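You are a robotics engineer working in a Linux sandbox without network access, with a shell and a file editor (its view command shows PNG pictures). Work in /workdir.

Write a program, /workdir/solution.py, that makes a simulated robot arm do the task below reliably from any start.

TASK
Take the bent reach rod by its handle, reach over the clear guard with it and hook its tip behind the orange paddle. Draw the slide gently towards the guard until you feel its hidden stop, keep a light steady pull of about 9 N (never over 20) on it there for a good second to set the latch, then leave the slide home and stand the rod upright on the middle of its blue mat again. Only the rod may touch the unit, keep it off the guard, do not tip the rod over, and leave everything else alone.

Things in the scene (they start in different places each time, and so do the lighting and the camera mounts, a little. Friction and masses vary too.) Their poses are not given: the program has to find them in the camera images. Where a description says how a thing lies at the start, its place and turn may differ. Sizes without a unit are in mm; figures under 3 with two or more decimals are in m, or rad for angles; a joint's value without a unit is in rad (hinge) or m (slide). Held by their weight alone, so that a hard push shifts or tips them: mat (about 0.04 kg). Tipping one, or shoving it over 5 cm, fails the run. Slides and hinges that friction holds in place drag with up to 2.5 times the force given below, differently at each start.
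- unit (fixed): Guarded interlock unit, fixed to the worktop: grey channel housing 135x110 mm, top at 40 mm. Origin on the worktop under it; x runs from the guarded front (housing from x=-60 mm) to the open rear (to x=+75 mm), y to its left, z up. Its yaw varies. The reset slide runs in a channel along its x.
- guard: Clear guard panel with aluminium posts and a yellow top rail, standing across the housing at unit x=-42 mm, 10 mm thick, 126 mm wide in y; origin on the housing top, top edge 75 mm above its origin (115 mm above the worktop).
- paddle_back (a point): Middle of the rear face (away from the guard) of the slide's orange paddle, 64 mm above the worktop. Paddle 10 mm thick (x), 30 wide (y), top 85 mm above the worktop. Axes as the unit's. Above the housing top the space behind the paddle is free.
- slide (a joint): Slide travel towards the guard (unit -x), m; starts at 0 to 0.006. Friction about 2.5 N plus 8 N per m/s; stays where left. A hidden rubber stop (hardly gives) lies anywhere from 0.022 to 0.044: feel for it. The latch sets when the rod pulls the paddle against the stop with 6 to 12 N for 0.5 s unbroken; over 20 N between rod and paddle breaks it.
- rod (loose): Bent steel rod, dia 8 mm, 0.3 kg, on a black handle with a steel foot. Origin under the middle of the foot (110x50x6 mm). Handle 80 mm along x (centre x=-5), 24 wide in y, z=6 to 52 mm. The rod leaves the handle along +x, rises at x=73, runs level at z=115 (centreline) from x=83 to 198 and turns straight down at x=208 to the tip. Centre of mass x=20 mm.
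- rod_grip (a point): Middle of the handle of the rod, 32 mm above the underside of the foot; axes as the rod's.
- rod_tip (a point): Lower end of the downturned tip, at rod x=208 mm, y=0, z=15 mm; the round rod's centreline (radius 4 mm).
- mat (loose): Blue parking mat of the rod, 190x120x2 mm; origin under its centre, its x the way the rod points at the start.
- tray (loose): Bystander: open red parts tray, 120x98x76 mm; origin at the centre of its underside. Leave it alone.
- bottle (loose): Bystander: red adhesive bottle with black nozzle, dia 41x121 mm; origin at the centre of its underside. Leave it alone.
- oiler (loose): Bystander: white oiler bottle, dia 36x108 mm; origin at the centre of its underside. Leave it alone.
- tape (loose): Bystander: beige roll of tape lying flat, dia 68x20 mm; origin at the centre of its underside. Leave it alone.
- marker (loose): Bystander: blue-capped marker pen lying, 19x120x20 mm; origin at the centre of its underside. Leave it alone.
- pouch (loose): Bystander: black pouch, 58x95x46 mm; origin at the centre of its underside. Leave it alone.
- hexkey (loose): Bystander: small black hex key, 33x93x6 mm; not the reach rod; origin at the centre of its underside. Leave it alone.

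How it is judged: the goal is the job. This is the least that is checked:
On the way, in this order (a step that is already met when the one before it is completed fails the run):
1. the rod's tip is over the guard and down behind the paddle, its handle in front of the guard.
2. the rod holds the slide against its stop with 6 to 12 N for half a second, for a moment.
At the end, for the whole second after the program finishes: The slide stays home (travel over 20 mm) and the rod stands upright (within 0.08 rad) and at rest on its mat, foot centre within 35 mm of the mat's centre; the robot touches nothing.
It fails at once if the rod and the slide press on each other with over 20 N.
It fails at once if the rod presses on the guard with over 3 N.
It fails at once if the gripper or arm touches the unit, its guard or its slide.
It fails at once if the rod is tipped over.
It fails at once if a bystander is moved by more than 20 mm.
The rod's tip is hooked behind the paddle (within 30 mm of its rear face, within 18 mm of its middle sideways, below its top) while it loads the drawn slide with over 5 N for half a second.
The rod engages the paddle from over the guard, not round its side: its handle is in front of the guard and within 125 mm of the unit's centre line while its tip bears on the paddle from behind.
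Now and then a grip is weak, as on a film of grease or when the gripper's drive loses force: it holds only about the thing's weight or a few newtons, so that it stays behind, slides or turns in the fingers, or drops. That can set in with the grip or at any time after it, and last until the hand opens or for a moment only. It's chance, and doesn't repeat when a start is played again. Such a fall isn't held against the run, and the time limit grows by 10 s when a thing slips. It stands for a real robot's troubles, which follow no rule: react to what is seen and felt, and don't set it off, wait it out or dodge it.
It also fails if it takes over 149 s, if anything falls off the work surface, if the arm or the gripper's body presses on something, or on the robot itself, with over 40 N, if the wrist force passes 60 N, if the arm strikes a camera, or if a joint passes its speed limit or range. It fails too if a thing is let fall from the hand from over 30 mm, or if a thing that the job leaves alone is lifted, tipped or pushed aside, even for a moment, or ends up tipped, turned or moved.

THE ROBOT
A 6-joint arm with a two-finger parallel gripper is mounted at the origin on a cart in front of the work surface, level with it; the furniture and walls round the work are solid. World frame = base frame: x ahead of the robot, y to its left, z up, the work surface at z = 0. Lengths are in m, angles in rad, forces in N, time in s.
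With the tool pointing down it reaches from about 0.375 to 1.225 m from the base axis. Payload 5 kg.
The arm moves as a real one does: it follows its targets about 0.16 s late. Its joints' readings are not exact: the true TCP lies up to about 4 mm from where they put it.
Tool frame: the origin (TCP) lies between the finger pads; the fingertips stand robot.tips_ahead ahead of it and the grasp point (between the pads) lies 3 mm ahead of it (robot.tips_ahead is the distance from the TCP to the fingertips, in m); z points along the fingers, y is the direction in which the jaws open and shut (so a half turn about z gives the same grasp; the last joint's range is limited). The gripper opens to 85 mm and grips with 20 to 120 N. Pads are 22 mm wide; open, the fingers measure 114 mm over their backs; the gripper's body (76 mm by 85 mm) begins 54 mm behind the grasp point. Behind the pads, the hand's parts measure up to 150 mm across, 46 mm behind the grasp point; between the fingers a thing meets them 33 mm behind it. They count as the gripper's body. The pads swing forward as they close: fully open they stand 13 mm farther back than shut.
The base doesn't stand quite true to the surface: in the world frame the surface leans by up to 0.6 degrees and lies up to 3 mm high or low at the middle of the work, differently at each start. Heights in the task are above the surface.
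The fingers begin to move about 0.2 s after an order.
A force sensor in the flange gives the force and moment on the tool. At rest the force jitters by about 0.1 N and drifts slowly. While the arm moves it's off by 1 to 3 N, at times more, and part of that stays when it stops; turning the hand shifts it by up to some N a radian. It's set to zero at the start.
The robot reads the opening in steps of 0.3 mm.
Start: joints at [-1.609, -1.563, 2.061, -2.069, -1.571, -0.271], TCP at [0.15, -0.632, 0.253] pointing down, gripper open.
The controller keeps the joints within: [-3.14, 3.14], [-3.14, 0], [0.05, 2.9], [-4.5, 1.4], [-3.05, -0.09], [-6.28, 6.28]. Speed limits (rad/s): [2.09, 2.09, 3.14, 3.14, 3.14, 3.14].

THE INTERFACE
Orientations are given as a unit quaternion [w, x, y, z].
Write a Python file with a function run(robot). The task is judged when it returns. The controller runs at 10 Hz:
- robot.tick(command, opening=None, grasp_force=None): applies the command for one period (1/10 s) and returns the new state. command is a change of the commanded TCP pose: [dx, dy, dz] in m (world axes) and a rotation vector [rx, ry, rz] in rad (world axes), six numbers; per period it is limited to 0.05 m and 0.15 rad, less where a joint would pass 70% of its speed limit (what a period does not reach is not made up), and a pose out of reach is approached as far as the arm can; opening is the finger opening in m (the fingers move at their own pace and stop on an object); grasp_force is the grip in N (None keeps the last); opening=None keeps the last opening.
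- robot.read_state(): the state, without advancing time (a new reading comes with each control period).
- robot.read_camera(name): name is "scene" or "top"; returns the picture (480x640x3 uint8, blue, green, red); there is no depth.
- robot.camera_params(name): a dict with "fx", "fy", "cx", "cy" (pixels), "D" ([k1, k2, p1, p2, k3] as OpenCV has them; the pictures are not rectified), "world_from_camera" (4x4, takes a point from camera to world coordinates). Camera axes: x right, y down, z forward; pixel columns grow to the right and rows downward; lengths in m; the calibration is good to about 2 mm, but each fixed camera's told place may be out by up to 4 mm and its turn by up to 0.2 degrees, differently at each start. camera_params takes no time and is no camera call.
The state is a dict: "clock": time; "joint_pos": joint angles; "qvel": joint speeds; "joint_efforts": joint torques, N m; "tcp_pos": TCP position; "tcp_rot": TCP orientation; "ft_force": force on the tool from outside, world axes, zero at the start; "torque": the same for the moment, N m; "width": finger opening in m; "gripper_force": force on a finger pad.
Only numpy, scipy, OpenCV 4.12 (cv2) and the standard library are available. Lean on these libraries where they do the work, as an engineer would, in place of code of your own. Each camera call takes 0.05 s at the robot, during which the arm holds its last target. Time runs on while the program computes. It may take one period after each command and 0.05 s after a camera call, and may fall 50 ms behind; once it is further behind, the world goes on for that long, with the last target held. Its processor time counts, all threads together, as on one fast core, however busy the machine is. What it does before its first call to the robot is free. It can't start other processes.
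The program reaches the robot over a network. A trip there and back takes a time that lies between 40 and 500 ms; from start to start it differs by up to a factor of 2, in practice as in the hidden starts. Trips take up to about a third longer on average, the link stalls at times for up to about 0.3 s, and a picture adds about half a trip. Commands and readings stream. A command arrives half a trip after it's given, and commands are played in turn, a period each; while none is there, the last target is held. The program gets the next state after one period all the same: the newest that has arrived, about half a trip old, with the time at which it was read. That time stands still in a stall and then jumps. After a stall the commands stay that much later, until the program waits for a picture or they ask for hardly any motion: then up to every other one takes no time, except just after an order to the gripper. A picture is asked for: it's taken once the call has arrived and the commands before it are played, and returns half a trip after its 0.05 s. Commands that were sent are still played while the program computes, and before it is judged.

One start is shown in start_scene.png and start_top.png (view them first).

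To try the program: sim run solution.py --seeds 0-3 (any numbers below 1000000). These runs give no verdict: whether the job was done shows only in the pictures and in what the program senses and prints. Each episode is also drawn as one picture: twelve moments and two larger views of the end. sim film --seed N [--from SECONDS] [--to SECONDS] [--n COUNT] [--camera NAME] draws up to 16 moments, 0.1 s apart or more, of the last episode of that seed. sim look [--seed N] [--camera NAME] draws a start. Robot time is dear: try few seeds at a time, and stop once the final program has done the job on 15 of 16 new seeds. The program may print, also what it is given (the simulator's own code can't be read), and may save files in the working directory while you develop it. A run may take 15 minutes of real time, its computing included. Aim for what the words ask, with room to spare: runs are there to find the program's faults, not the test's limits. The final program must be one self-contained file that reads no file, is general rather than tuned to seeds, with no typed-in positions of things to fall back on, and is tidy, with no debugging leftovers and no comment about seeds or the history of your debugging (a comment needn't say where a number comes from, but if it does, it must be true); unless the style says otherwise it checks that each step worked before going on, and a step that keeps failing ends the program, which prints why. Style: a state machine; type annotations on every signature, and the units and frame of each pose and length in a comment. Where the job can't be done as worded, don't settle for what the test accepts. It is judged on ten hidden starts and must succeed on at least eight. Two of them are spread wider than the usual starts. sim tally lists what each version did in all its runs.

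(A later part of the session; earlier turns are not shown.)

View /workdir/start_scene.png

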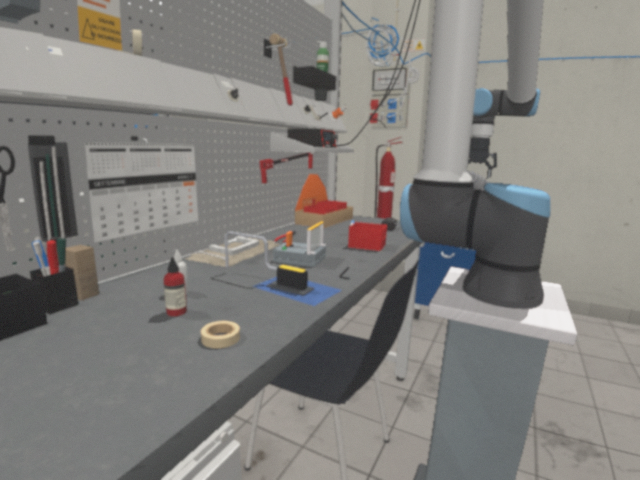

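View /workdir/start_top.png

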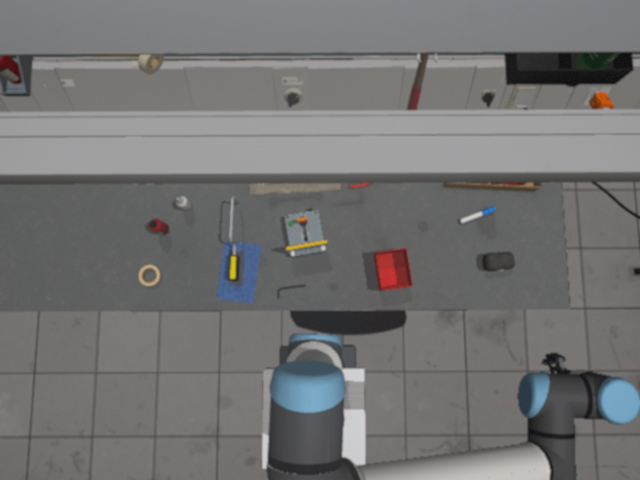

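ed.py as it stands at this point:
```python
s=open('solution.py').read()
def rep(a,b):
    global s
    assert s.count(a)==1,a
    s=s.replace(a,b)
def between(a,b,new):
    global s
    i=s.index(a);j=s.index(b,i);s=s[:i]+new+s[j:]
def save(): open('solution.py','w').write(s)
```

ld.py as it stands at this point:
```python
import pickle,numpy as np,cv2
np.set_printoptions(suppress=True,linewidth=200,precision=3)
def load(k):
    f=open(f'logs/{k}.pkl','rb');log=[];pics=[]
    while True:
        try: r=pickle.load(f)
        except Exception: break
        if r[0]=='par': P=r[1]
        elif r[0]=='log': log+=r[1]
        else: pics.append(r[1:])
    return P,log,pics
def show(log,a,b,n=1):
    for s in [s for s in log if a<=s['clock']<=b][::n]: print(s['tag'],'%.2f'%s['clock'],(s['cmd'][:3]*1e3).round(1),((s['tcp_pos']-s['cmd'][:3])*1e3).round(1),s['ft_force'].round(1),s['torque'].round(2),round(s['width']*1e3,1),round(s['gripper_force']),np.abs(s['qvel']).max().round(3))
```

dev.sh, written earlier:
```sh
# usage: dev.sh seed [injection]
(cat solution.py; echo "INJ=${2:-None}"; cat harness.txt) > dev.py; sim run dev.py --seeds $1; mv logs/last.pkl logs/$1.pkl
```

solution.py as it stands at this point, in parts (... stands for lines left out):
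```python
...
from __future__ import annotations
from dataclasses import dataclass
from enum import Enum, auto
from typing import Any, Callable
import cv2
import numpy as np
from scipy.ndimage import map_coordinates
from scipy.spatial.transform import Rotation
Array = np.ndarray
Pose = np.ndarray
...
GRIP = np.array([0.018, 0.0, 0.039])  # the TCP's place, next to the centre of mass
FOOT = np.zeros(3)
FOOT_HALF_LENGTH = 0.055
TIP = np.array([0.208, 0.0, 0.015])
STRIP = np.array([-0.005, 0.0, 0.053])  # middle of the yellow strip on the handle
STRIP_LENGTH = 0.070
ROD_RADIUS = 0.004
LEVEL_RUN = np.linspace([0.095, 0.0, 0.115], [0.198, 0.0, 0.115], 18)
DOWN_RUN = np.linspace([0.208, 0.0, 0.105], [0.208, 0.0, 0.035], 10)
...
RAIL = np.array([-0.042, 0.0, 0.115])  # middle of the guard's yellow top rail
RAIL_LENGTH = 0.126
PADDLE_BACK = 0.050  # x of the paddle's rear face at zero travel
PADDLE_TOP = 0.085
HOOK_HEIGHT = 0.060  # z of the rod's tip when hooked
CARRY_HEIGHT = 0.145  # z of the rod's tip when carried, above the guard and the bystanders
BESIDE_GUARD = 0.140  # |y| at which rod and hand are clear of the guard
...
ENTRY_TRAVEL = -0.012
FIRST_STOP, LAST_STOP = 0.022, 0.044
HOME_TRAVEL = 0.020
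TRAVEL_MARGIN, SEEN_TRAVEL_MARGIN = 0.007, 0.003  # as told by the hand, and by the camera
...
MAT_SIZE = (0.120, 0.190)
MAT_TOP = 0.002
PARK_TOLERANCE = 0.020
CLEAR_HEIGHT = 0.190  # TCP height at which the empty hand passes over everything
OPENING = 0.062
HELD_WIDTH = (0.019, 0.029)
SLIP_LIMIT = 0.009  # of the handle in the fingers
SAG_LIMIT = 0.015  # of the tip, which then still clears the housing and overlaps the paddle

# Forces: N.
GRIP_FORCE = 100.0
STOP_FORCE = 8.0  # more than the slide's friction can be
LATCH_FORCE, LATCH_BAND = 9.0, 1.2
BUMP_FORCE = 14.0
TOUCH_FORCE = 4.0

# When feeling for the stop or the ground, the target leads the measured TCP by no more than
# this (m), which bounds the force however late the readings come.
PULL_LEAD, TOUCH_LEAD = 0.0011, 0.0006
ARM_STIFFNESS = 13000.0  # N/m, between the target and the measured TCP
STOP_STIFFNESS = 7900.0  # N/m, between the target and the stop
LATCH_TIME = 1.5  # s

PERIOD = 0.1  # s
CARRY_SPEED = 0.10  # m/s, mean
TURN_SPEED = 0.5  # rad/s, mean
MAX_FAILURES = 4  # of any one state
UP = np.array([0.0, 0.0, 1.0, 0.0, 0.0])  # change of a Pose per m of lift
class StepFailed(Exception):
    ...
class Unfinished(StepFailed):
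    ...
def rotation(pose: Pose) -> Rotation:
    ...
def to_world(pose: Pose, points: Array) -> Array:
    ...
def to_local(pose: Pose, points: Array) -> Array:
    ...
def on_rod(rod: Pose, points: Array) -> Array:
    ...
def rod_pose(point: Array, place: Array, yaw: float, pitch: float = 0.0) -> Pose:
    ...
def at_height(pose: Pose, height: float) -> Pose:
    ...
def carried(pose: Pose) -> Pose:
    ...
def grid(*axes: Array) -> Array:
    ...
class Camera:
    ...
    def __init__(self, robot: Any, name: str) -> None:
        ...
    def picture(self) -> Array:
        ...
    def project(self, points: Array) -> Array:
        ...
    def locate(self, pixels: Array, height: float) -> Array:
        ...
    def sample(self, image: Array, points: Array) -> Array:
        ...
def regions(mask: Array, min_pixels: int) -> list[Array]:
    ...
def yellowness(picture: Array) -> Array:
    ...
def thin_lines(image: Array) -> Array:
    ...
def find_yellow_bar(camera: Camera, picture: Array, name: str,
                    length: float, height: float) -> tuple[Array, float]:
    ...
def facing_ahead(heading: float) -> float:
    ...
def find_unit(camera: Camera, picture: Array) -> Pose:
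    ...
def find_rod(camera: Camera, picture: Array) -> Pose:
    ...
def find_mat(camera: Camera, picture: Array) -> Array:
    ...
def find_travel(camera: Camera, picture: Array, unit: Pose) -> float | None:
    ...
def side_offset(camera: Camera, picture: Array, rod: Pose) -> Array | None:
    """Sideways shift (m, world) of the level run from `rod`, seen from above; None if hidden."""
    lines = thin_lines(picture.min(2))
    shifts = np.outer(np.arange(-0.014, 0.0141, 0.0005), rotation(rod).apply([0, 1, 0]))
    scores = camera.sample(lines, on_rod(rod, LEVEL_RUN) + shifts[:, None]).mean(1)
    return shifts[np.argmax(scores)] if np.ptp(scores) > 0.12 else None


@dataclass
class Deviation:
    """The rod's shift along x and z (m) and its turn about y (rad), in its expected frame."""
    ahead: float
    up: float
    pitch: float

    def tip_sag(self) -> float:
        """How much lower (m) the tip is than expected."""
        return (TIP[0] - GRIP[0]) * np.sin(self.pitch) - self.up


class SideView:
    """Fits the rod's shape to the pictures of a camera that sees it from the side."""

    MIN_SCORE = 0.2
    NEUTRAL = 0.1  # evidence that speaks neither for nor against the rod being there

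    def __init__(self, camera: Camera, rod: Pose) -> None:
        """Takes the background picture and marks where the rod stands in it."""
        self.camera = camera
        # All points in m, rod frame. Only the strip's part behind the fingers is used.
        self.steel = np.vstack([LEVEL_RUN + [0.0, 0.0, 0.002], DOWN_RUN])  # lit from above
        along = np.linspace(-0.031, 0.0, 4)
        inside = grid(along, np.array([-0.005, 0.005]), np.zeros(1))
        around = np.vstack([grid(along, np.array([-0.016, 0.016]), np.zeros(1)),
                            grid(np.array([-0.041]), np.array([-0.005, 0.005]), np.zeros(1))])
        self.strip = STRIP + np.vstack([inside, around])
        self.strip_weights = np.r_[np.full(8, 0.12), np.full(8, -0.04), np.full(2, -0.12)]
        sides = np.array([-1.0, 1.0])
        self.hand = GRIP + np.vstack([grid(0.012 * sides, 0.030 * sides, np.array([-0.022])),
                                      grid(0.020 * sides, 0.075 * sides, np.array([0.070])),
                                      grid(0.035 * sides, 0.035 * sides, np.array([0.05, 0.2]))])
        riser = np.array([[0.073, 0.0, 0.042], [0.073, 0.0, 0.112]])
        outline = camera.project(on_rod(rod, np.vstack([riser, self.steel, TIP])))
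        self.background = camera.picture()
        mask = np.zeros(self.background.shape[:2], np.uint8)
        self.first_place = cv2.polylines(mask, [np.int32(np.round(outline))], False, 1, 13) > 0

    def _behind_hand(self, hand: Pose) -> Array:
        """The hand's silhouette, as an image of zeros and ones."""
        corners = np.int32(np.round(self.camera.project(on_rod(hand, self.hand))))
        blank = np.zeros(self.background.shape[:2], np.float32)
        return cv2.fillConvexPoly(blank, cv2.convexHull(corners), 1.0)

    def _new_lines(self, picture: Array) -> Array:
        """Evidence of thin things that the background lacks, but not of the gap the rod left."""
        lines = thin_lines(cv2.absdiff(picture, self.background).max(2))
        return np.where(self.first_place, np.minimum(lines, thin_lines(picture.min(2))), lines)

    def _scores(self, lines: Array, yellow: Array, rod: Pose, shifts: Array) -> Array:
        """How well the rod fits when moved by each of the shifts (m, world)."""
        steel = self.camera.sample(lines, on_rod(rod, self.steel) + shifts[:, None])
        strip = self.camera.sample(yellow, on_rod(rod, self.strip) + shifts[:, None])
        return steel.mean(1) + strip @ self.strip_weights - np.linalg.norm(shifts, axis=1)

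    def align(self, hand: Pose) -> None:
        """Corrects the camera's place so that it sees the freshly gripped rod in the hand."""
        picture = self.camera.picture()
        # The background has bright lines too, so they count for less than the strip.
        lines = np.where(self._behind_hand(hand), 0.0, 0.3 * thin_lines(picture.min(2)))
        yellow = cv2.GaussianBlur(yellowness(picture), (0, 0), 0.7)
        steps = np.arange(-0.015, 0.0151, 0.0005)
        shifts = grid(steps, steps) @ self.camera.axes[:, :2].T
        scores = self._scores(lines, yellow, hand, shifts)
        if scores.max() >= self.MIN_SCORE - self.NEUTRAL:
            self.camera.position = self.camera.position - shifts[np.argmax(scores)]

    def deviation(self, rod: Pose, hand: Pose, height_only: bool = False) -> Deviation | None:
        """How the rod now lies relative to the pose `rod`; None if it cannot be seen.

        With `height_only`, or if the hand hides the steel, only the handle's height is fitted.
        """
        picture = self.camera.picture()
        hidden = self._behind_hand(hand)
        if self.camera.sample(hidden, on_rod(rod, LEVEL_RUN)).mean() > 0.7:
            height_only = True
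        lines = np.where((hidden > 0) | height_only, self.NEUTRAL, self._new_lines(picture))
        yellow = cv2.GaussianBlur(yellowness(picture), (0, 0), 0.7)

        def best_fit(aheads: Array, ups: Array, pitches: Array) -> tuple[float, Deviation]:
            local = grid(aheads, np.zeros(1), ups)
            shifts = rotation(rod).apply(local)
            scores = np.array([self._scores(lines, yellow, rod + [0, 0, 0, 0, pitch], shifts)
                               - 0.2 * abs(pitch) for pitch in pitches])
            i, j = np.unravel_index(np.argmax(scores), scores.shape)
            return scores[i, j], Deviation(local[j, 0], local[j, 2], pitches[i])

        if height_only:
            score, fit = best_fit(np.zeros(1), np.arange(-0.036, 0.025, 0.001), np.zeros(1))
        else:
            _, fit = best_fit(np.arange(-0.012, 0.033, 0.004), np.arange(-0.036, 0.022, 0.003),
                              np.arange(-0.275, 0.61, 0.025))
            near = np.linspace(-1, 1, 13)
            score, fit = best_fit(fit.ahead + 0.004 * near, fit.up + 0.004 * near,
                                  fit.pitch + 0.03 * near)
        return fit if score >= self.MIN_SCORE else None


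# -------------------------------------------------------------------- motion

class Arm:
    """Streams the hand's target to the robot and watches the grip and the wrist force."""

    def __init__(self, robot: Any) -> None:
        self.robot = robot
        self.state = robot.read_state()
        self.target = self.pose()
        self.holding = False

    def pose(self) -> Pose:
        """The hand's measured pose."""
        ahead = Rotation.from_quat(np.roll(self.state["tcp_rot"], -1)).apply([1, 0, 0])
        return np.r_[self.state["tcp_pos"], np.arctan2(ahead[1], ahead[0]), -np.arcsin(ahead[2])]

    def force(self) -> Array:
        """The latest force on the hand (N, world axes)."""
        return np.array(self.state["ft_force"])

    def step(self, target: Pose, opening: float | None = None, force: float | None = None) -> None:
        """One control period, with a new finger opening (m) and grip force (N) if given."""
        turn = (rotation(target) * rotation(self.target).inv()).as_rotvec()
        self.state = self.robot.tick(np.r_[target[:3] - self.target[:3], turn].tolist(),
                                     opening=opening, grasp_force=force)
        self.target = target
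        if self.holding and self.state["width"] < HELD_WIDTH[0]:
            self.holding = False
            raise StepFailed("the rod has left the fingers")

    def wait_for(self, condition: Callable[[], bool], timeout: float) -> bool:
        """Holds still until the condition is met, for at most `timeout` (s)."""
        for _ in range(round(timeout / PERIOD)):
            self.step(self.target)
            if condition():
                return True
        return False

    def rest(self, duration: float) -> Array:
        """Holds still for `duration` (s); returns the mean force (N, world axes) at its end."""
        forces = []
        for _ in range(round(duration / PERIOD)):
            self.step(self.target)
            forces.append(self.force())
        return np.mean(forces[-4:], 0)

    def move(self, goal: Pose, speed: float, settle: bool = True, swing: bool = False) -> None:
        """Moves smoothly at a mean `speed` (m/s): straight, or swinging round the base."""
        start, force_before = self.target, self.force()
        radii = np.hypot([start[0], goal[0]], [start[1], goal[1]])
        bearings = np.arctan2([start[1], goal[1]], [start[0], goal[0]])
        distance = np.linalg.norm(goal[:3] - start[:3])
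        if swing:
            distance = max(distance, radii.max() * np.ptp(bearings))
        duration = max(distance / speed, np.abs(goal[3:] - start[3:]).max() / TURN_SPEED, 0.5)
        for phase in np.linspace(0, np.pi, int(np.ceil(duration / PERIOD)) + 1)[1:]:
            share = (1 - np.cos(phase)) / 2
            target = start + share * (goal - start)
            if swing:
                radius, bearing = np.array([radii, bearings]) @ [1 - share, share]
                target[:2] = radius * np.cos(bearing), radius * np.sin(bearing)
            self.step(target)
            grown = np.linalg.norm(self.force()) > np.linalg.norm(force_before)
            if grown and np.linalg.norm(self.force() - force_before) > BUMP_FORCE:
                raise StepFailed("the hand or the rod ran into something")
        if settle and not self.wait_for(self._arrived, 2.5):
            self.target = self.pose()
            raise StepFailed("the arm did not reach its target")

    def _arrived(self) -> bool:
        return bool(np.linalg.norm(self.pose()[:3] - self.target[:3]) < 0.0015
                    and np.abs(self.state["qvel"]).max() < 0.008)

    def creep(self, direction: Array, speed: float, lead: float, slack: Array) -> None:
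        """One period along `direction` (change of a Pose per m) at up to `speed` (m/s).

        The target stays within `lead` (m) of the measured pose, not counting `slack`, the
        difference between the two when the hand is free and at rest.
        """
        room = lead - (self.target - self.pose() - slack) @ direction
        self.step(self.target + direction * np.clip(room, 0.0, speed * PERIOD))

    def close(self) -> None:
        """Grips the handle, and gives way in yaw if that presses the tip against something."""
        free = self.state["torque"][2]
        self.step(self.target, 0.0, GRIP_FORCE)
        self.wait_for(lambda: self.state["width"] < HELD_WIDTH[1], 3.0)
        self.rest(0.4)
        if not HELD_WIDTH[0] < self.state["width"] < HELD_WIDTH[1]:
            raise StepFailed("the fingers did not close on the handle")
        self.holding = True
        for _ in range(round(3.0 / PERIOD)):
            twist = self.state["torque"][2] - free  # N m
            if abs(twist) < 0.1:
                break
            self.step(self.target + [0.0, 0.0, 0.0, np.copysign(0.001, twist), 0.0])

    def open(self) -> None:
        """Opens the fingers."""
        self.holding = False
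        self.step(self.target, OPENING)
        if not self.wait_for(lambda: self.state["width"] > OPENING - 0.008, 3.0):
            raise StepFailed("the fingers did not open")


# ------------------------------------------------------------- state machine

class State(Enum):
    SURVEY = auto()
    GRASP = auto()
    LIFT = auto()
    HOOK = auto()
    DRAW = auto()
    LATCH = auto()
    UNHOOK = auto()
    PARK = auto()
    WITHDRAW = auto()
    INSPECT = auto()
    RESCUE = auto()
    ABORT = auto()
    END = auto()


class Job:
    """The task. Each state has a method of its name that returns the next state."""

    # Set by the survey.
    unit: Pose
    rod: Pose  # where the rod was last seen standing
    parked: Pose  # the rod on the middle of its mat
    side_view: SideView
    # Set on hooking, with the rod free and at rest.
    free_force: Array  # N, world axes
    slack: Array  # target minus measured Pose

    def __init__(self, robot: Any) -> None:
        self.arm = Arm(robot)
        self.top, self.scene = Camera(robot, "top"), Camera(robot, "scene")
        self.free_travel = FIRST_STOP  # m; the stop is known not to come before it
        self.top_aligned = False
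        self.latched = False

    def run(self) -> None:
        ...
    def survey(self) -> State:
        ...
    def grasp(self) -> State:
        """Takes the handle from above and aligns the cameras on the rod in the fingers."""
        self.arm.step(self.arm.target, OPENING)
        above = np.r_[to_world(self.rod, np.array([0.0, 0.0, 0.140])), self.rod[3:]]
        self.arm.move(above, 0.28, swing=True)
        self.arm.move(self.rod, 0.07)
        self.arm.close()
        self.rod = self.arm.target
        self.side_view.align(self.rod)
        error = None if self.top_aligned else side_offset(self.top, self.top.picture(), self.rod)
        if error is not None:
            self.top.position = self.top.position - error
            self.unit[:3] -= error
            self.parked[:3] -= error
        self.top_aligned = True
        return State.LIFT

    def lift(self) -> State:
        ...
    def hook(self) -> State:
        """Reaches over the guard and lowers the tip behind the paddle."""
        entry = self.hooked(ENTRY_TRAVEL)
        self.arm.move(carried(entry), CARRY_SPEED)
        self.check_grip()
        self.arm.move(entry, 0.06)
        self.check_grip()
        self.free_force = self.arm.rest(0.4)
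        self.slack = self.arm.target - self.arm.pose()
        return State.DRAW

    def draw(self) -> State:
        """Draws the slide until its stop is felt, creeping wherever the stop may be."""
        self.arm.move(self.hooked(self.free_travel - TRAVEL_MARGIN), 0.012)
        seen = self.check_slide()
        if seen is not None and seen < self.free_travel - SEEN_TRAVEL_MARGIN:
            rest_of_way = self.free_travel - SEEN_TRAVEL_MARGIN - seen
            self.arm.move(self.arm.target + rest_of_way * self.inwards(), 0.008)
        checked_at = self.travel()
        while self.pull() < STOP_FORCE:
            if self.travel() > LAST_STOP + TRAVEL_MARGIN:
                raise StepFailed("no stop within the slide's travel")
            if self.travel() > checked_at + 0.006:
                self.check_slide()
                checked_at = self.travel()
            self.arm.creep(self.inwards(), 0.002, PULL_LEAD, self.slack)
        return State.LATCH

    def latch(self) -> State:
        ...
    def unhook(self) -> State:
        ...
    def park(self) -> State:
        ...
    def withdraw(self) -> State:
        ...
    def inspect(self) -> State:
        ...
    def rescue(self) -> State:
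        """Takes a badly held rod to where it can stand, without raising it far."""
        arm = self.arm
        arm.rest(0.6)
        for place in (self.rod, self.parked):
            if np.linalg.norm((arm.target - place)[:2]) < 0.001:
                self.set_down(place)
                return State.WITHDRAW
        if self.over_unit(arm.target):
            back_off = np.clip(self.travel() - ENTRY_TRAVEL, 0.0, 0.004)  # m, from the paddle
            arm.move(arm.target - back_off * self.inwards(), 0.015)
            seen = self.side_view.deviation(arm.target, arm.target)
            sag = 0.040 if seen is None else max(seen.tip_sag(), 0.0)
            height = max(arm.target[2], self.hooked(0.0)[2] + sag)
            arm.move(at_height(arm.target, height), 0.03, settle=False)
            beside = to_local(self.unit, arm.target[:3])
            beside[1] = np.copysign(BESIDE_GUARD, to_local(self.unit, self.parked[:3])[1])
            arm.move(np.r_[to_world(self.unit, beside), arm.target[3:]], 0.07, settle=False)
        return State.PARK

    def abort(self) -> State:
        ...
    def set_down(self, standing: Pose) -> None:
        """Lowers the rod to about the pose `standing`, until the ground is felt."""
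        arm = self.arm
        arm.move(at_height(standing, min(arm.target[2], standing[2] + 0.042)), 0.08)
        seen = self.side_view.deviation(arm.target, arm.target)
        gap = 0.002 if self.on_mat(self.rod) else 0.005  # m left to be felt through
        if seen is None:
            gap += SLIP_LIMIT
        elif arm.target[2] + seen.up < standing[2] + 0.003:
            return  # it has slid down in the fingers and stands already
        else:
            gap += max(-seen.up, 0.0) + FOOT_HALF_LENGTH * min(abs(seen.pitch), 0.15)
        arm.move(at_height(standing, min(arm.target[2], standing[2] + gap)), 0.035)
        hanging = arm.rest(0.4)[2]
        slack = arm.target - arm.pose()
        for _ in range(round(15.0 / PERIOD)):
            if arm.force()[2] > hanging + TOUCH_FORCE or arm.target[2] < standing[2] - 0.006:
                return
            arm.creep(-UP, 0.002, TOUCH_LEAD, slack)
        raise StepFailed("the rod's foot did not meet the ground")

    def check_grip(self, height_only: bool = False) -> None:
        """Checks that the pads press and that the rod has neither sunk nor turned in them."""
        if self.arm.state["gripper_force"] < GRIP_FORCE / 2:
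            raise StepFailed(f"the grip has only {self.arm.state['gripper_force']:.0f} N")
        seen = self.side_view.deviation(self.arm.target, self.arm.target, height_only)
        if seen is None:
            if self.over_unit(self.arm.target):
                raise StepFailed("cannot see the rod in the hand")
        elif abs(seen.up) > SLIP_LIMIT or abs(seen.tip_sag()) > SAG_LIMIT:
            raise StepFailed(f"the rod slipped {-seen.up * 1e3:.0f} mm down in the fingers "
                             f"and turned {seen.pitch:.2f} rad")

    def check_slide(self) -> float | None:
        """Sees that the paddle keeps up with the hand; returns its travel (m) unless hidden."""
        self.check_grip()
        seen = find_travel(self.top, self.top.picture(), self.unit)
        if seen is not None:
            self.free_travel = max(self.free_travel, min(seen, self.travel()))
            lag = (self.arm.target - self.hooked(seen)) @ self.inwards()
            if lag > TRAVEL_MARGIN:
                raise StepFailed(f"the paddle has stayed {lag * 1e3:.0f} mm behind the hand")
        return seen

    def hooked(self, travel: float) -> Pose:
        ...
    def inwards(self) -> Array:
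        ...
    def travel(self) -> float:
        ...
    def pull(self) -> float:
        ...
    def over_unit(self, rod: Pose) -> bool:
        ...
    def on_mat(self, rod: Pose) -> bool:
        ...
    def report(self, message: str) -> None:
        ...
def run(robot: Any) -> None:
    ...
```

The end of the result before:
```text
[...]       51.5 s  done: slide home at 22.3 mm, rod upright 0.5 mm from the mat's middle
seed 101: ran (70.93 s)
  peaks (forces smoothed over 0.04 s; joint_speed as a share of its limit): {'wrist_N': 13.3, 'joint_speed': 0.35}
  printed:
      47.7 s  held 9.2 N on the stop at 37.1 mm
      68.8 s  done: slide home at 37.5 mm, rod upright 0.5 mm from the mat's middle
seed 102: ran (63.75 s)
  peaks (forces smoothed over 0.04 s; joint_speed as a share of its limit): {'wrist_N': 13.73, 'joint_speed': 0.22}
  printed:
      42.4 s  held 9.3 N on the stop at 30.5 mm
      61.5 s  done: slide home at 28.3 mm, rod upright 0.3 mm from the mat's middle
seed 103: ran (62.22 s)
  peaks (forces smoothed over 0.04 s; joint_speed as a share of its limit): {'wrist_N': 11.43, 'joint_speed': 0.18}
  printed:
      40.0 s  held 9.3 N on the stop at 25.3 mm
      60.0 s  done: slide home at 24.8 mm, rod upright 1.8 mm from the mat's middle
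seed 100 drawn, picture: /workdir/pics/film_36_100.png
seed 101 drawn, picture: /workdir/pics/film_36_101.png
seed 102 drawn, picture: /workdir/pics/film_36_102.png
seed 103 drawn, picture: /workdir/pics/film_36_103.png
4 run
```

```bash
cd /workdir; for r in 104-107 108-111 112-115; do sim run solution.py --seeds $r > o.txt; cat o.txt; [ $(grep -c "done:" o.txt) = 4 ] || break; done; sim tally
```

```text
seed 104: ran (85.36 s)
  peaks (forces smoothed over 0.04 s; joint_speed as a share of its limit): {'wrist_N': 11.93, 'joint_speed': 0.41}
  printed:
      12.4 s  LIFT failed: the grip has only 6 N
      64.3 s  held 8.8 N on the stop at 36.3 mm
      83.2 s  done: slide home at 36.3 mm, rod upright 1.5 mm from the mat's middle
seed 105: ran (75.34 s)
  peaks (forces smoothed over 0.04 s; joint_speed as a share of its limit): {'wrist_N': 11.05, 'joint_speed': 0.16}
  printed:
      53.0 s  held 8.7 N on the stop at 36.7 mm
      73.2 s  done: slide home at 35.0 mm, rod upright 2.1 mm from the mat's middle
seed 106: ran (56.72 s)
  peaks (forces smoothed over 0.04 s; joint_speed as a share of its limit): {'wrist_N': 13.25, 'joint_speed': 0.37}
  printed:
      35.2 s  held 9.2 N on the stop at 21.8 mm
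      54.7 s  done: slide home at 23.3 mm, rod upright 0.5 mm from the mat's middle
seed 107: ran (80.73 s)
  peaks (forces smoothed over 0.04 s; joint_speed as a share of its limit): {'wrist_N': 14.86, 'joint_speed': 0.35}
  printed:
      55.5 s  held 8.8 N on the stop at 32.3 mm
      78.3 s  done: slide home at 34.0 mm, rod upright 0.8 mm from the mat's middle
seed 104 drawn, picture: /workdir/pics/film_40_104.png
seed 105 drawn, picture: /workdir/pics/film_40_105.png
seed 106 drawn, picture: /workdir/pics/film_40_106.png
seed 107 drawn, picture: /workdir/pics/film_40_107.png
4 run
seed 108: ran (75.37 s)
  peaks (forces smoothed over 0.04 s; joint_speed as a share of its limit): {'wrist_N': 12.38, 'joint_speed': 0.2}
  printed:
      54.1 s  held 9.2 N on the stop at 39.8 mm
      73.2 s  done: slide home at 38.0 mm, rod upright 1.3 mm from the mat's middle
seed 109: stopped at 69.98 s: the force at the wrist passed 60 N (69.98 s)
  peaks (forces smoothed over 0.04 s; joint_speed as a share of its limit): {'wrist_N': 60.03, 'joint_speed': 0.31}
  printed:
      56.9 s  DRAW failed: the paddle has stayed 8 mm behind the hand
seed 110: ran (89.46 s)
  peaks (forces smoothed over 0.04 s; joint_speed as a share of its limit): {'wrist_N': 12.38, 'joint_speed': 0.39}
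  printed:
      12.5 s  LIFT failed: the grip has only 27 N
      68.9 s  held 9.0 N on the stop at 37.6 mm
      87.4 s  done: slide home at 38.8 mm, rod upright 3.5 mm from the mat's middle
seed 111: ran (62.62 s)
  peaks (forces smoothed over 0.04 s; joint_speed as a share of its limit): {'wrist_N': 13.58, 'joint_speed': 0.39}
  printed:
      40.6 s  held 9.0 N on the stop at 25.6 mm
      60.6 s  done: slide home at 28.0 mm, rod upright 0.3 mm from the mat's middle
seed 108 drawn, picture: /workdir/pics/film_44_108.png
seed 109 drawn, picture: /workdir/pics/film_44_109.png
seed 110 drawn, picture: /workdir/pics/film_44_110.png
seed 111 drawn, picture: /workdir/pics/film_44_111.png
4 run
versions 1-6: 15 runs
version 7, dev.py: 3 runs, on seeds 2,20,23; peak wrist force 14 N, highest fall 0 mm, largest shift of a thing to be left alone 0 mm
version 8, dev.py: 1 runs, on seeds 14; peak wrist force 13 N, highest fall 25 mm, largest shift of a thing to be left alone 0 mm
version 9, dev.py: 1 runs, on seeds 11; peak wrist force 11 N, highest fall 0 mm, largest shift of a thing to be left alone 0 mm
version 10, dev.py: 1 runs, on seeds 0; peak wrist force 14 N, highest fall 0 mm, largest shift of a thing to be left alone 0 mm
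version 11, reach.py: 1 runs, on seeds 20; peak wrist force 2 N, highest fall 0 mm, largest shift of a thing to be left alone 0 mm
version 12, dev.py: 1 runs, on seeds 7; peak wrist force 8 N, highest fall 84 mm, largest shift of a thing to be left alone 0 mm
version 13, dev.py: 1 runs, on seeds 9; peak wrist force 15 N, highest fall 29 mm, largest shift of a thing to be left alone 1 mm
version 14, dev.py: 1 runs, on seeds 7; peak wrist force 8 N, highest fall 82 mm, largest shift of a thing to be left alone 0 mm
version 15, dev.py: 1 runs, on seeds 8; peak wrist force 13 N, highest fall 25 mm, largest shift of a thing to be left alone 0 mm
version 16, solution.py: 4 runs, on seeds 21,46,60,63; peak wrist force 14 N, highest fall 0 mm, largest shift of a thing to be left alone 0 mm
version 17, dev.py: 1 runs, on seeds 60; peak wrist force 7 N, highest fall 0 mm, largest shift of a thing to be left alone 0 mm
version 18, solution.py as it stands: 13 runs, on seeds 60,100-111; peak wrist force 60 N, highest fall 0 mm, largest shift of a thing to be left alone 0 mm
```

```bash
cd /workdir; sim film --seed 109 --from 55 --to 70 --n 16 | tee f.txt; python3 - <<'E'
import cv2,re,numpy as np
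im=cv2.imread(re.search('/workdir.*png',open('f.txt').read())[0]);print(im.shape)
T=[cv2.resize(im[r*225+75:r*225+155,c*300+95:c*300+195],None,fx=4.5,fy=4.5,interpolation=cv2.INTER_CUBIC) for r in range(4) for c in range(4)]
cv2.imwrite('z.png',cv2.convertScaleAbs(np.vstack([np.hstack(T[i:i+4]) for i in range(0,16,4)]),alpha=1.5))
E
```

View /workdir/pics/film_44_109.png

View /workdir/z.png

```text
picture: /workdir/pics/part_2_109.png
(900, 1200, 3)
```

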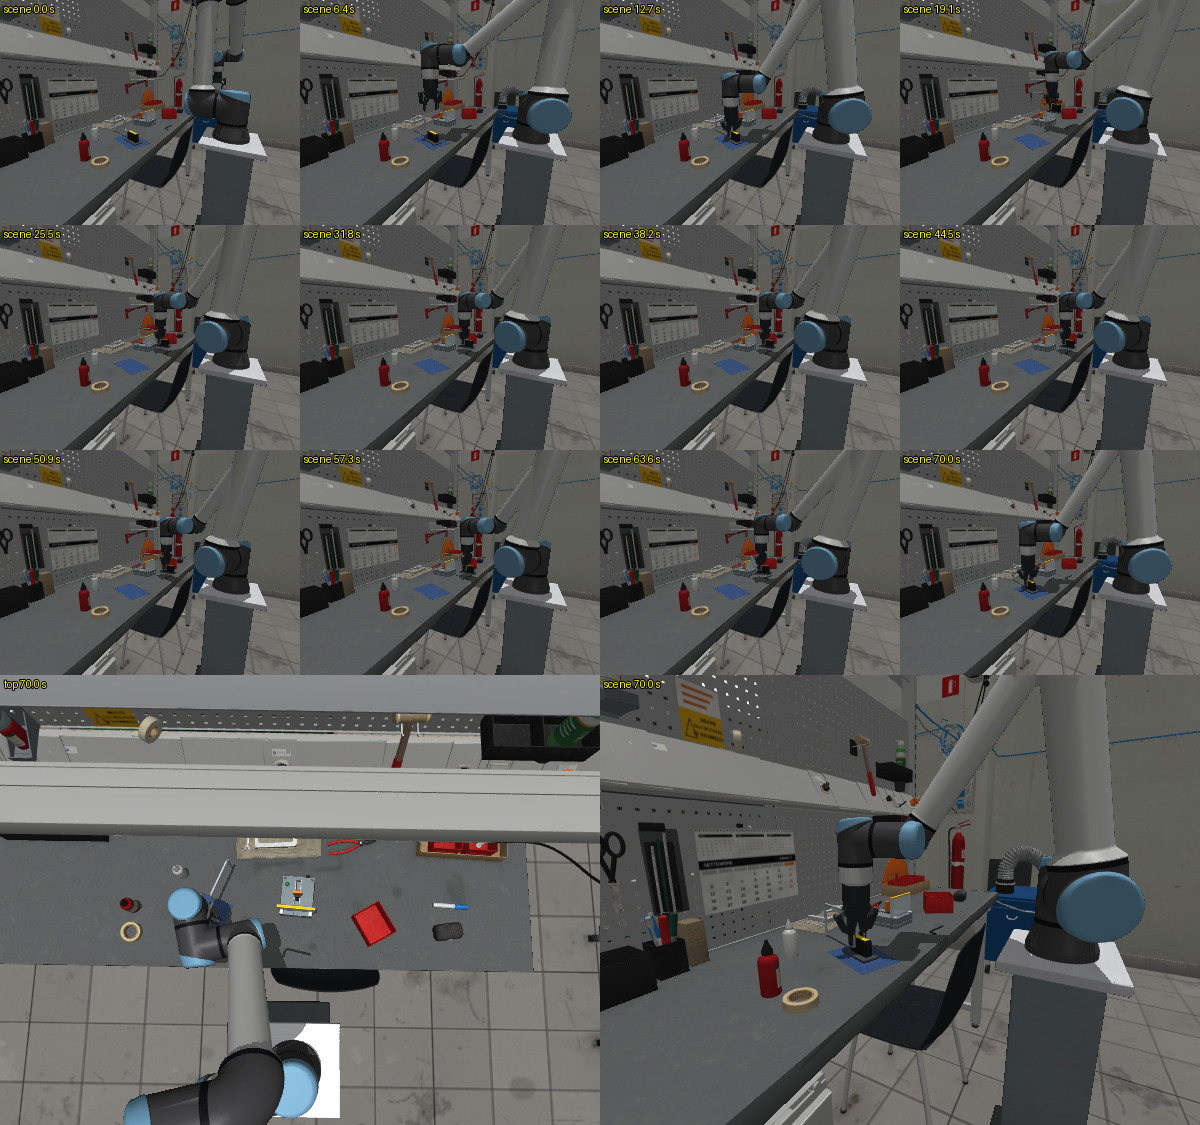

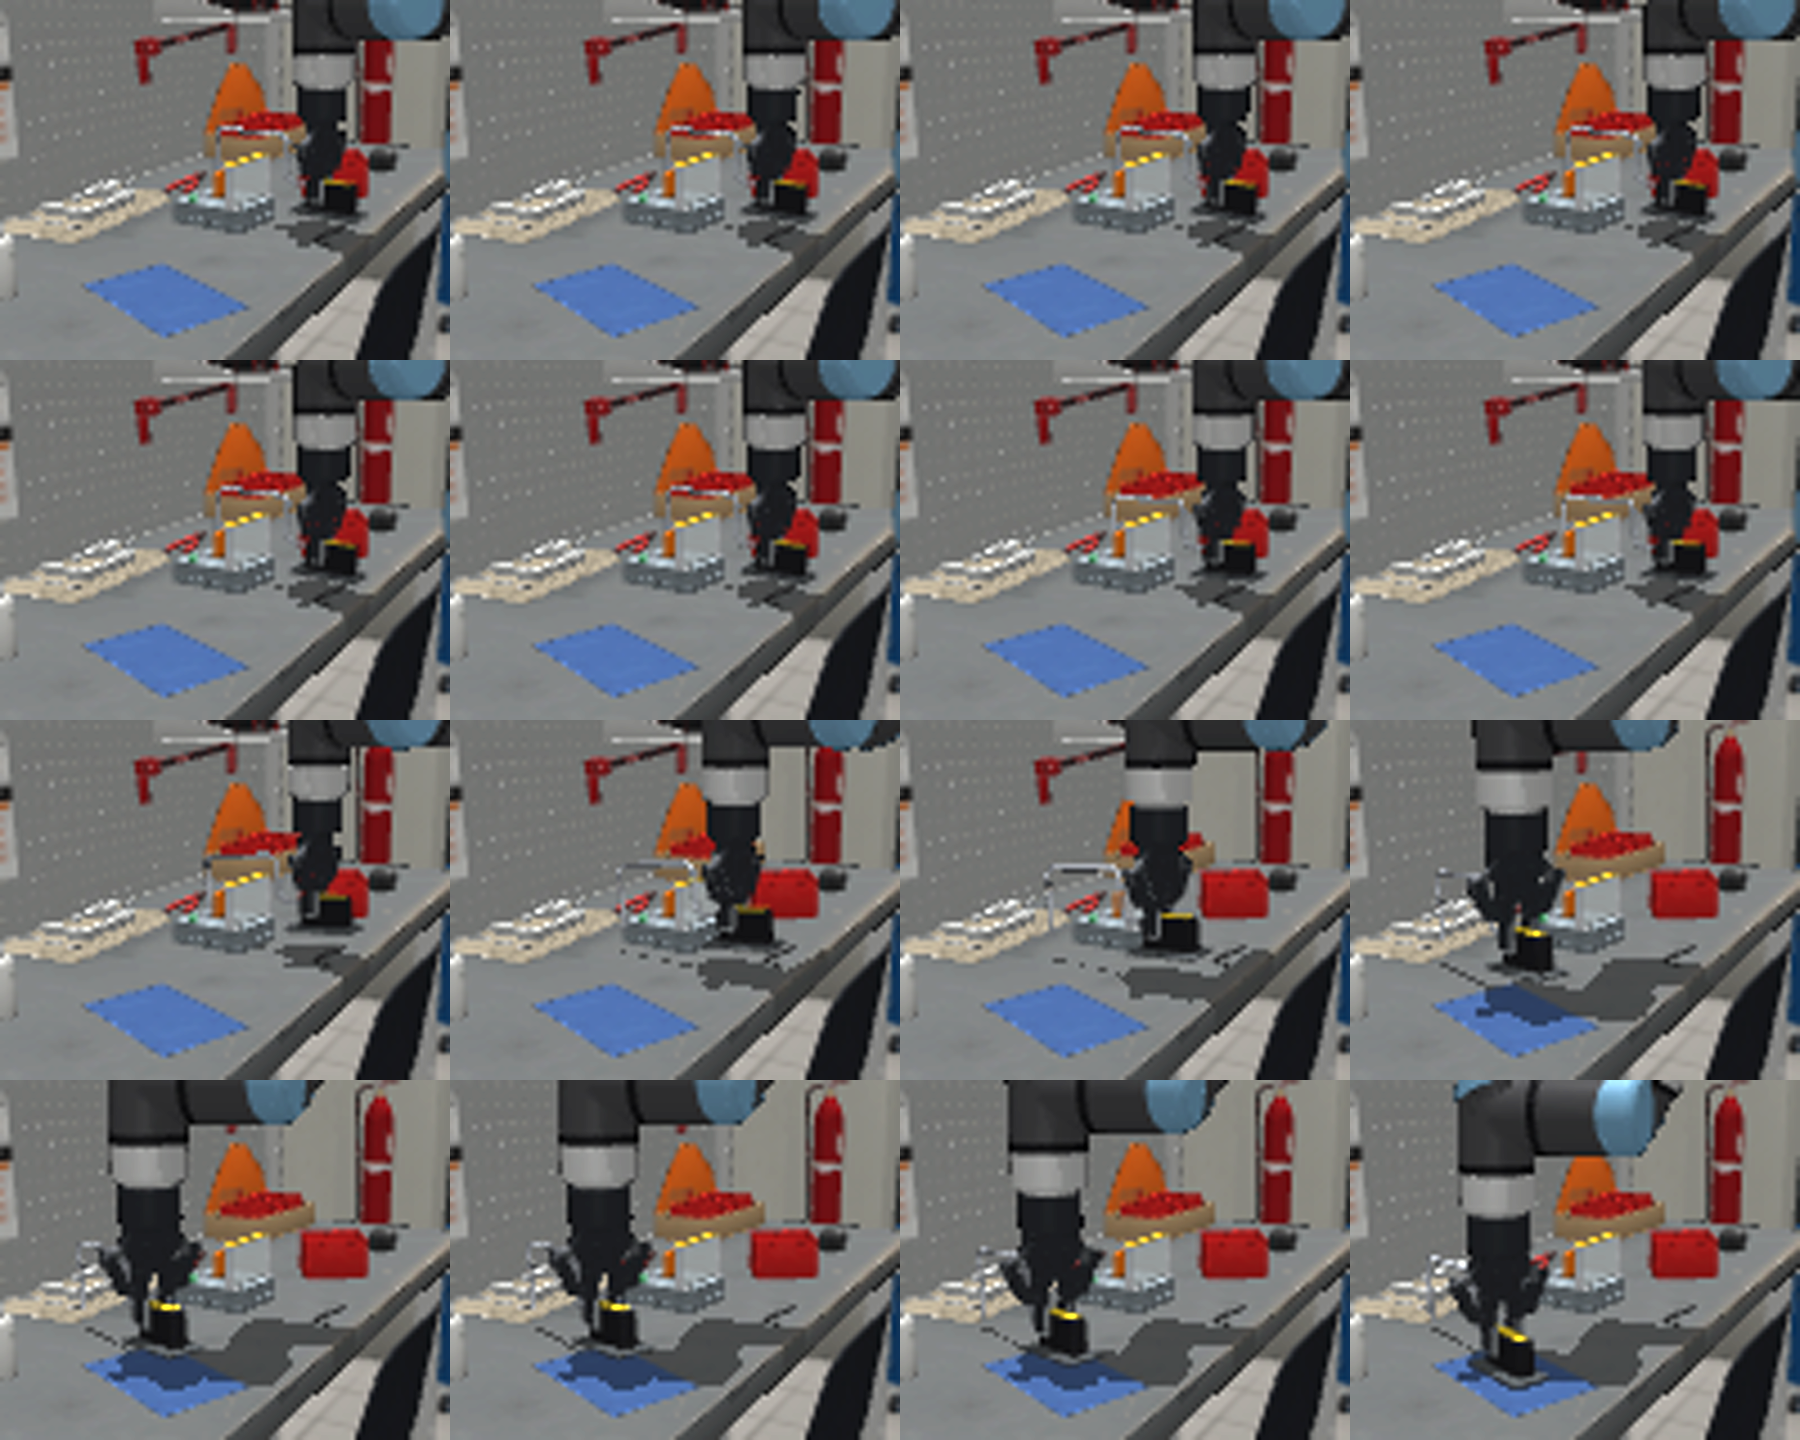

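```bash
cd /workdir; python3 - <<'E'
from ed import *
between('        gap = 0.002 if','        raise StepFailed("the rod\'s foot','''        if seen is not None and arm.target[2] + seen.up < standing[2] + 0.003:
            return  # it has slid down in the fingers and stands already
        gap = 0.002 if self.on_mat(self.rod) else 0.005  # m left to be felt through
        lead = TOUCH_LEAD
        if seen is not None:
            gap += max(-seen.up, 0.0) + FOOT_HALF_LENGTH * min(abs(seen.pitch), 0.1)
        if self.grip_in_doubt or seen is None or abs(seen.up) > 0.003:
            # A rod that has slipped may hang lower than it looks.
            gap, lead = gap + 0.012, LONG_TOUCH_LEAD
        arm.move(at_height(standing, min(arm.target[2], standing[2] + gap)), 0.035)
        hanging = arm.rest(0.4)[2]
        slack = arm.target - arm.pose()
        for _ in range(round(20.0 / PERIOD)):
            if arm.force()[2] > hanging + TOUCH_FORCE or arm.target[2] < standing[2] - 0.006:
                return
            arm.creep(-UP, 0.003, lead, slack)
''')
rep('PULL_LEAD, TOUCH_LEAD = 0.0011, 0.0006','PULL_LEAD, TOUCH_LEAD, LONG_TOUCH_LEAD = 0.0011, 0.0006, 0.0011')
rep('TOUCH_FORCE = 4.0','TOUCH_FORCE = 3.0')
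rep('        self.top_aligned = False\n','        self.top_aligned = False\n        self.grip_in_doubt = False\n')
rep('        self.rod = self.arm.target\n','        self.rod, self.grip_in_doubt = self.arm.target, False\n')
rep('''        arm = self.arm
        arm.rest(0.6)
''','''        arm = self.arm
        self.grip_in_doubt = True
        arm.rest(0.6)
''')
rep('    slack: Array  # target minus measured Pose\n','    slack: Array  # target minus measured Pose\n    lag_limit: float  # m of travel by which the paddle may be seen behind the hand\n')
rep('''        return State.DRAW
''','''        self.lag_limit = TRAVEL_MARGIN
        return State.DRAW
''')
rep('''            if lag > TRAVEL_MARGIN:
                raise StepFailed(f"the paddle has stayed {lag * 1e3:.0f} mm behind the hand")
''','''            if lag > self.lag_limit:
                raise StepFailed(f"the paddle has stayed {lag * 1e3:.0f} mm behind the hand")
            if self.pull() > CONTACT_FORCE:
                self.lag_limit = min(self.lag_limit, lag + 0.004)
''')
rep('STOP_FORCE = 8.0','CONTACT_FORCE = 2.0  # less than the slide\'s friction can be\nSTOP_FORCE = 8.0')
save()
E
sed -i "s/elif s.until and now>=s.until:/elif s.until and (now>=s.until or (s.tag=='park' and now-s.t0>2)):/" harness.txt
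sh dev.sh 109 "('draw',10,0.02396,999)"; python3 -c "
from ld import *
P,log,pics=load(109);t=[s['clock'] for s in log if s['tag']=='withdraw'][0];show(log,t-12,t+1,5)"
```

```text
seed 109: ran (124.37 s, 0.47 s of it while the program computed)
  peaks (forces smoothed over 0.04 s; joint_speed as a share of its limit): {'wrist_N': 13.15, 'joint_speed': 0.37}
  printed:
    
    [survey 0.0] [ 0.564 -0.013  0.    -0.071  0.   ] [ 0.479  0.296  0.041 -0.379  0.   ]travel0 1.5
    [grasp 0.0] top [2.956 7.434 0.   ] scene [ 0.612 -1.185  6.362]
    [lift 12.0] (0 0 0.000) 
    [hook 17.6] (-1 1 -0.020) (-3 1 -0.010) 
    [draw 25.9] (0 2 -0.015) lag0.2    INJECT 35.975
      39.1 s  DRAW failed: the grip has only 3 N
    
    [rescue 39.1] (1 -1 0.065) 
    [park 44.3]   47.2 s  PARK failed: the rod has left the fingers
    
    [withdraw 47.2] 
    [inspect 52.4] (3 7 -0.005) [ 0.415 -0.001  0.048 -0.066 -0.005]
    [grasp 52.4] top [2.956 7.434 0.   ] scene [-1.632 -2.288  5.861]
    [lift 61.8] (0 0 0.000) 
    [hook 66.4] (-2 -1 0.000) (-3 -1 0.000) 
    [draw 72.5] (-3 -1 0.005) lag-10.5 (-1 0 0.000) lag-3.7 (-2 0 0.000) lag0.1 contact<25.6 median -0.1 max 8.4
    [latch 94.5] (-3 1 0.005) lag0.9   99.1 s  held 9.0 N on the stop at 30.4 mm
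    contact<30.5 median 7.0 max 11.8
    [unhook 99.1] (-3 -1 0.000) 
    [park 103.8] (0 0 0.000) 
    [withdraw 116.6] 
    [inspect 122.0]  122.0 s  done: slide home at 30.5 mm, rod upright 2.2 mm from the mat's middle
    [ 0.493  0.298  0.041 -0.372  0.   ]
seed 109 drawn, picture: /workdir/pics/film_45_109.png
1 run
draw 35.38 [408.6   6.   84. ] [ 0.6 -0.   0. ] [ 5.7 -2.2 -4.3] [-0.06 -1.02 -0.06] 22.9 98 0.002
draw 35.87 [408.2   6.   84. ] [ 0.7 -0.   0. ] [ 5.6 -1.9 -4.1] [-0.06 -1.03 -0.05] 22.9 98 0.002
draw 36.38 [407.6   6.1  84. ] [ 0.7 -0.   0. ] [ 5.8 -2.1 -4.1] [-0.06 -1.03 -0.05] 22.9 98 0.002
draw 36.87 [407.2   6.1  84. ] [ 0.7 -0.1  0.1] [ 5.6 -2.4 -3.4] [-0.2  -1.15 -0.13] 23.9 3 0.003
draw 37.36 [406.8   6.1  84. ] [ 0.7 -0.1  0.1] [ 5.7 -2.5 -3.3] [-0.19 -1.14 -0.13] 23.9 3 0.002
draw 37.87 [406.4   6.2  84. ] [ 0.7 -0.1  0.1] [ 5.4 -2.6 -3.2] [-0.19 -1.15 -0.13] 23.9 3 0.002
draw 38.36 [406.    6.2  84. ] [ 0.7 -0.1  0.1] [ 5.5 -2.5 -3.2] [-0.2  -1.15 -0.13] 23.9 3 0.002
draw 38.88 [405.6   6.2  84. ] [ 0.7 -0.1  0.1] [ 5.4 -2.4 -3.3] [-0.19 -1.16 -0.13] 23.9 3 0.002
rescue 39.38 [405.4   6.2  84. ] [ 0.5 -0.1  0.1] [ 5.5 -2.3 -3.5] [-0.19 -1.16 -0.12] 23.9 3 0.003
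rescue 39.87 [405.8   6.2  84. ] [-0.2 -0.   0.1] [ 5.5 -2.2 -3.5] [-0.19 -1.15 -0.12] 23.9 3 0.002
rescue 40.38 [409.4   5.9  84. ] [-3.7  0.3  0.1] [ 4.1 -2.1 -3.2] [-0.17 -0.8  -0.13] 23.9 3 0.005
rescue 40.86 [409.4   5.9  84. ] [-0.5  0.1 -0.2] [ 1.  -1.9 -3.6] [-0.03 -0.03 -0.05] 23.9 2 0.007
rescue 42.34 [409.4   5.9  95.8] [ -0.2   0.1 -12. ] [ 0.7 -1.8 -3.2] [-0.03 -0.01 -0.05] 23.9 2 0.001
rescue 42.84 [410.3  19.3  97. ] [ -1.1 -13.3  -4.4] [ 2.2 -1.3 -2.9] [-0.01 -0.13 -0.05] 23.9 2 0.109
rescue 43.34 [413.6  64.8  97. ] [ -3.5 -50.   -0. ] [ 0.2 -1.8  0.1] [-0.03 -0.01 -0.06] 23.9 0 0.13
rescue 43.83 [417.2 116.8  97. ] [ -4.4 -62.8  -0. ] [ 1.  -1.6  0.5] [-0.02 -0.01 -0.06] 23.9 0 0.265
rescue 44.34 [419.2 144.7  97. ] [ -2.5 -37.2   0. ] [ 1.3 -2.3 -0.4] [ 0.01 -0.01 -0.05] 23.9 0 0.245
park 44.83 [428.  163.6  97. ] [ -9.  -22.3  -0. ] [ 0.9 -0.5  0.1] [ 0.03 -0.01 -0.04] 23.9 0 0.085
park 45.34 [456.5 222.7  97. ] [-31.7 -65.7  -0. ] [ 0.1 -2.  -0. ] [-0.05  0.01 -0.05] 23.9 0 0.298
park 45.84 [485.1 281.8  97. ] [-34.5 -71.9   0.1] [ 1.1 -3.4 -1.3] [-0.02 -0.01 -0.05] 23.9 0 0.534
park 46.32 [493.8 299.8  95.7] [-14.5 -30.4   1.4] [ 1.2 -0.7 -0.9] [ 0.02 -0.02 -0.05] 23.9 0 0.392
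park 46.83 [493.8 299.8  83. ] [-0.3 -0.6 13.7] [ 0.9 -1.1  0.1] [ 0.02 -0.03 -0.05] 23.9 0 0.03
withdraw 47.33 [493.8 299.8  83. ] [-0.1 -0.   0.6] [ 0.4 -0.8  0.1] [ 0.01 -0.03 -0.05] 4.5 0 0.022
withdraw 47.83 [493.8 299.8  83. ] [ 0.  0. -0.] [ 0.7 -1.   0.4] [-0.   -0.02 -0.05] 0.0 0 0.001
withdraw 48.30 [493.8 299.8  83. ] [-0.  0. -0.] [ 0.8 -1.2  0.5] [ 0.01 -0.01 -0.05] 44.4 0 0.001
```

```bash
cd /workdir; python3 - <<'E'
from ed import *
between('        if seen is not None and seen < self.free_travel','        checked_at = self.travel()\n        while','''        if seen is not None:
            # Neither the way to the paddle nor its free travel has to be crept through.
            free_way = max(seen - TRAVEL_MARGIN - self.travel(),
                           self.free_travel - SEEN_TRAVEL_MARGIN - seen)
            if free_way > 0.001:
                self.arm.move(self.arm.target + free_way * self.inwards(), 0.008)
''')
save()
E
sed -i "s/(s.tag=='park' and now-s.t0>2)/(s.tag=='rescue' and now-s.t0>2)/" harness.txt
sh dev.sh 109 "('draw',6.5,0.02396,999)"; python3 -c "
from ld import *
P,log,pics=load(109);t=[s['clock'] for s in log if s['tag']=='withdraw'][0];show(log,t-8,t+1,4)"
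```

```text
seed 109: ran (118.02 s, 0.61 s of it while the program computed)
  peaks (forces smoothed over 0.04 s; joint_speed as a share of its limit): {'wrist_N': 12.39, 'joint_speed': 0.37}
  printed:
    
    [survey 0.0] [ 0.564 -0.013  0.    -0.071  0.   ] [ 0.479  0.296  0.041 -0.379  0.   ]travel0 1.5
    [grasp 0.0] top [2.956 7.434 0.   ] scene [ 0.565 -1.094  5.872]
    [lift 12.0] (0 -1 0.000) 
    [hook 17.6] (-1 0 -0.020) (-1 1 -0.010) 
    [draw 25.9] (0 1 -0.015) lag0.2    INJECT 32.4583
      37.9 s  DRAW failed: the grip has only 1 N
    
    [rescue 37.9] (13 -37 -0.005)   41.5 s  RESCUE failed: the rod has left the fingers
    
    [withdraw 41.5] 
    [inspect 45.5] (1 6 -0.005) [ 0.42   0.004  0.047 -0.073 -0.005]
    [grasp 45.5] top [2.956 7.434 0.   ] scene [-0.314 -1.572  5.868]
    [lift 53.4] (0 0 0.000) 
    [hook 58.1] (-2 -1 0.000) (-3 0 0.005) 
    [draw 64.2] (-1 0 0.000) lag-4.8 (0 0 0.000) lag-0.1 (-1 1 0.005) lag-0.4 contact<19.7 median 4.5 max 8.8
    [latch 87.4] (-1 1 0.005) lag0.1   91.9 s  held 9.1 N on the stop at 30.0 mm
    contact<30.1 median 6.4 max 10.8
    [unhook 91.9] (-1 -1 0.000) 
    [park 96.6] (0 0 0.000) 
    [withdraw 110.2] 
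    [inspect 115.6]  115.6 s  done: slide home at 30.5 mm, rod upright 2.1 mm from the mat's middle
    [ 0.492  0.299  0.041 -0.386  0.   ]
seed 109 drawn, picture: /workdir/pics/film_46_109.png
1 run
draw 33.75 [410.2   5.9  84. ] [ 0.5 -0.  -0. ] [ 3.  -1.7 -3. ] [-0.06 -0.62 -0.07] 23.9 2 0.004
draw 34.15 [409.7   5.9  84. ] [ 0.7 -0.  -0. ] [ 3.3 -1.8 -2.8] [-0.06 -0.62 -0.07] 23.9 2 0.001
draw 34.51 [409.3   5.9  84. ] [ 0.6 -0.  -0. ] [ 3.6 -2.  -2.8] [-0.06 -0.62 -0.07] 23.9 2 0.004
draw 34.95 [408.8   6.   84. ] [ 0.7 -0.  -0. ] [ 3.6 -1.8 -2.7] [-0.06 -0.59 -0.08] 23.9 2 0.002
draw 35.35 [408.5   6.   84. ] [ 0.6 -0.  -0. ] [ 3.  -2.1 -3.1] [-0.05 -0.56 -0.09] 23.9 2 0.003
draw 35.76 [408.   6.  84.] [ 0.7 -0.  -0. ] [ 3.3 -1.9 -2.9] [-0.05 -0.54 -0.08] 23.9 2 0.002
draw 36.12 [407.7   6.1  84. ] [ 0.6 -0.  -0.1] [ 3.2 -2.  -2.8] [-0.06 -0.51 -0.08] 23.9 2 0.003
draw 36.51 [407.1   6.1  84. ] [ 0.7 -0.  -0.1] [ 2.9 -2.  -2.9] [-0.05 -0.46 -0.08] 23.9 2 0.002
draw 36.95 [406.8   6.1  84. ] [ 0.6 -0.  -0.1] [ 2.7 -1.8 -2.8] [-0.05 -0.41 -0.07] 23.9 2 0.004
draw 37.33 [406.2   6.2  84. ] [ 0.7 -0.  -0.1] [ 2.2 -1.9 -2.8] [-0.05 -0.33 -0.08] 23.9 2 0.002
draw 37.76 [405.8   6.2  84. ] [ 0.5  0.  -0.1] [ 1.3 -1.8 -2.8] [-0.02 -0.16 -0.07] 23.9 2 0.003
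rescue 38.16 [405.5   6.2  84. ] [ 0.6 -0.  -0. ] [ 1.1 -1.9  0.3] [ 0.   -0.02 -0.06] 23.9 0 0.003
rescue 38.56 [405.5   6.2  84. ] [ 0.1  0.  -0. ] [ 1.  -1.5  0.4] [ 0.   -0.02 -0.06] 23.9 0 0.003
rescue 38.94 [409.1   6.   84. ] [-3.6  0.3 -0. ] [ 1.2 -1.4  0.4] [-0.   -0.02 -0.06] 23.9 0 0.003
rescue 39.36 [409.5   5.9  84. ] [-2.5  0.2 -0. ] [ 1.  -1.4 -0.3] [ 0.   -0.01 -0.06] 23.9 0 0.025
rescue 40.64 [409.5   5.9  84. ] [-0.  0. -0.] [ 0.7 -1.4  0.2] [-0.01 -0.   -0.05] 23.9 0 0.0
rescue 41.06 [409.5   5.9  92.9] [-0.   0.  -8.9] [ 0.6 -1.3  0.2] [-0.   -0.01 -0.04] 23.9 0 0.0
rescue 41.31 [409.5   5.9 110.8] [ -0.    0.  -26.3] [ 0.3 -1.3 -0. ] [ 0.   -0.   -0.05] 23.9 0 0.029
withdraw 41.85 [409.5   5.9 117.3] [  0.1  -0.  -20.4] [ 0.8 -1.5 -0.1] [-0.01 -0.01 -0.06] 0.0 0 0.024
withdraw 42.24 [409.5   5.9 117.3] [ 0.  -0.  -6.9] [ 1.  -0.6 -0.3] [-0.01 -0.   -0.06] 0.0 0 0.128
withdraw 42.66 [409.5   5.9 117.3] [ 0. -0. -0.] [ 0.8 -1.4  0.1] [-0.01 -0.   -0.06] 23.4 0 0.002
```

```bash
cd /workdir; python3 - <<'E'
from ed import *
rep('''    def step(self, target''','''    def grip_is_weak(self) -> bool:
        """Whether the pads press with much less force than was ordered."""
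        return self.state["gripper_force"] < GRIP_FORCE / 2

    def step(self, target''')
rep('if self.arm.state["gripper_force"] < GRIP_FORCE / 2:','if self.arm.grip_is_weak():')
rep('if self.travel() > checked_at + 0.006:','if self.travel() > checked_at + 0.006 or self.arm.grip_is_weak():')
save()
E
(cat solution.py; cat <<'E'
def run(robot):
    j=Job(robot);j.survey();j.rod[2]+=.008;j.grasp();j.arm.move(j.arm.target+.04*UP,.05);j.grip_in_doubt=True;j.report('start');j.park();j.report(str(j.arm.target));j.arm.open()
E
) > dev.py; sim run dev.py --seeds 109
```

```text
seed 109: ran (26.43 s)
  peaks (forces smoothed over 0.04 s; joint_speed as a share of its limit): {'wrist_N': 17.61, 'joint_speed': 0.31}
  printed:
      14.5 s  start
      23.6 s  [ 0.4943381   0.30123046  0.04867608 -0.38583971  0.        ]
seed 109 drawn, picture: /workdir/pics/film_47_109.png
1 run
```

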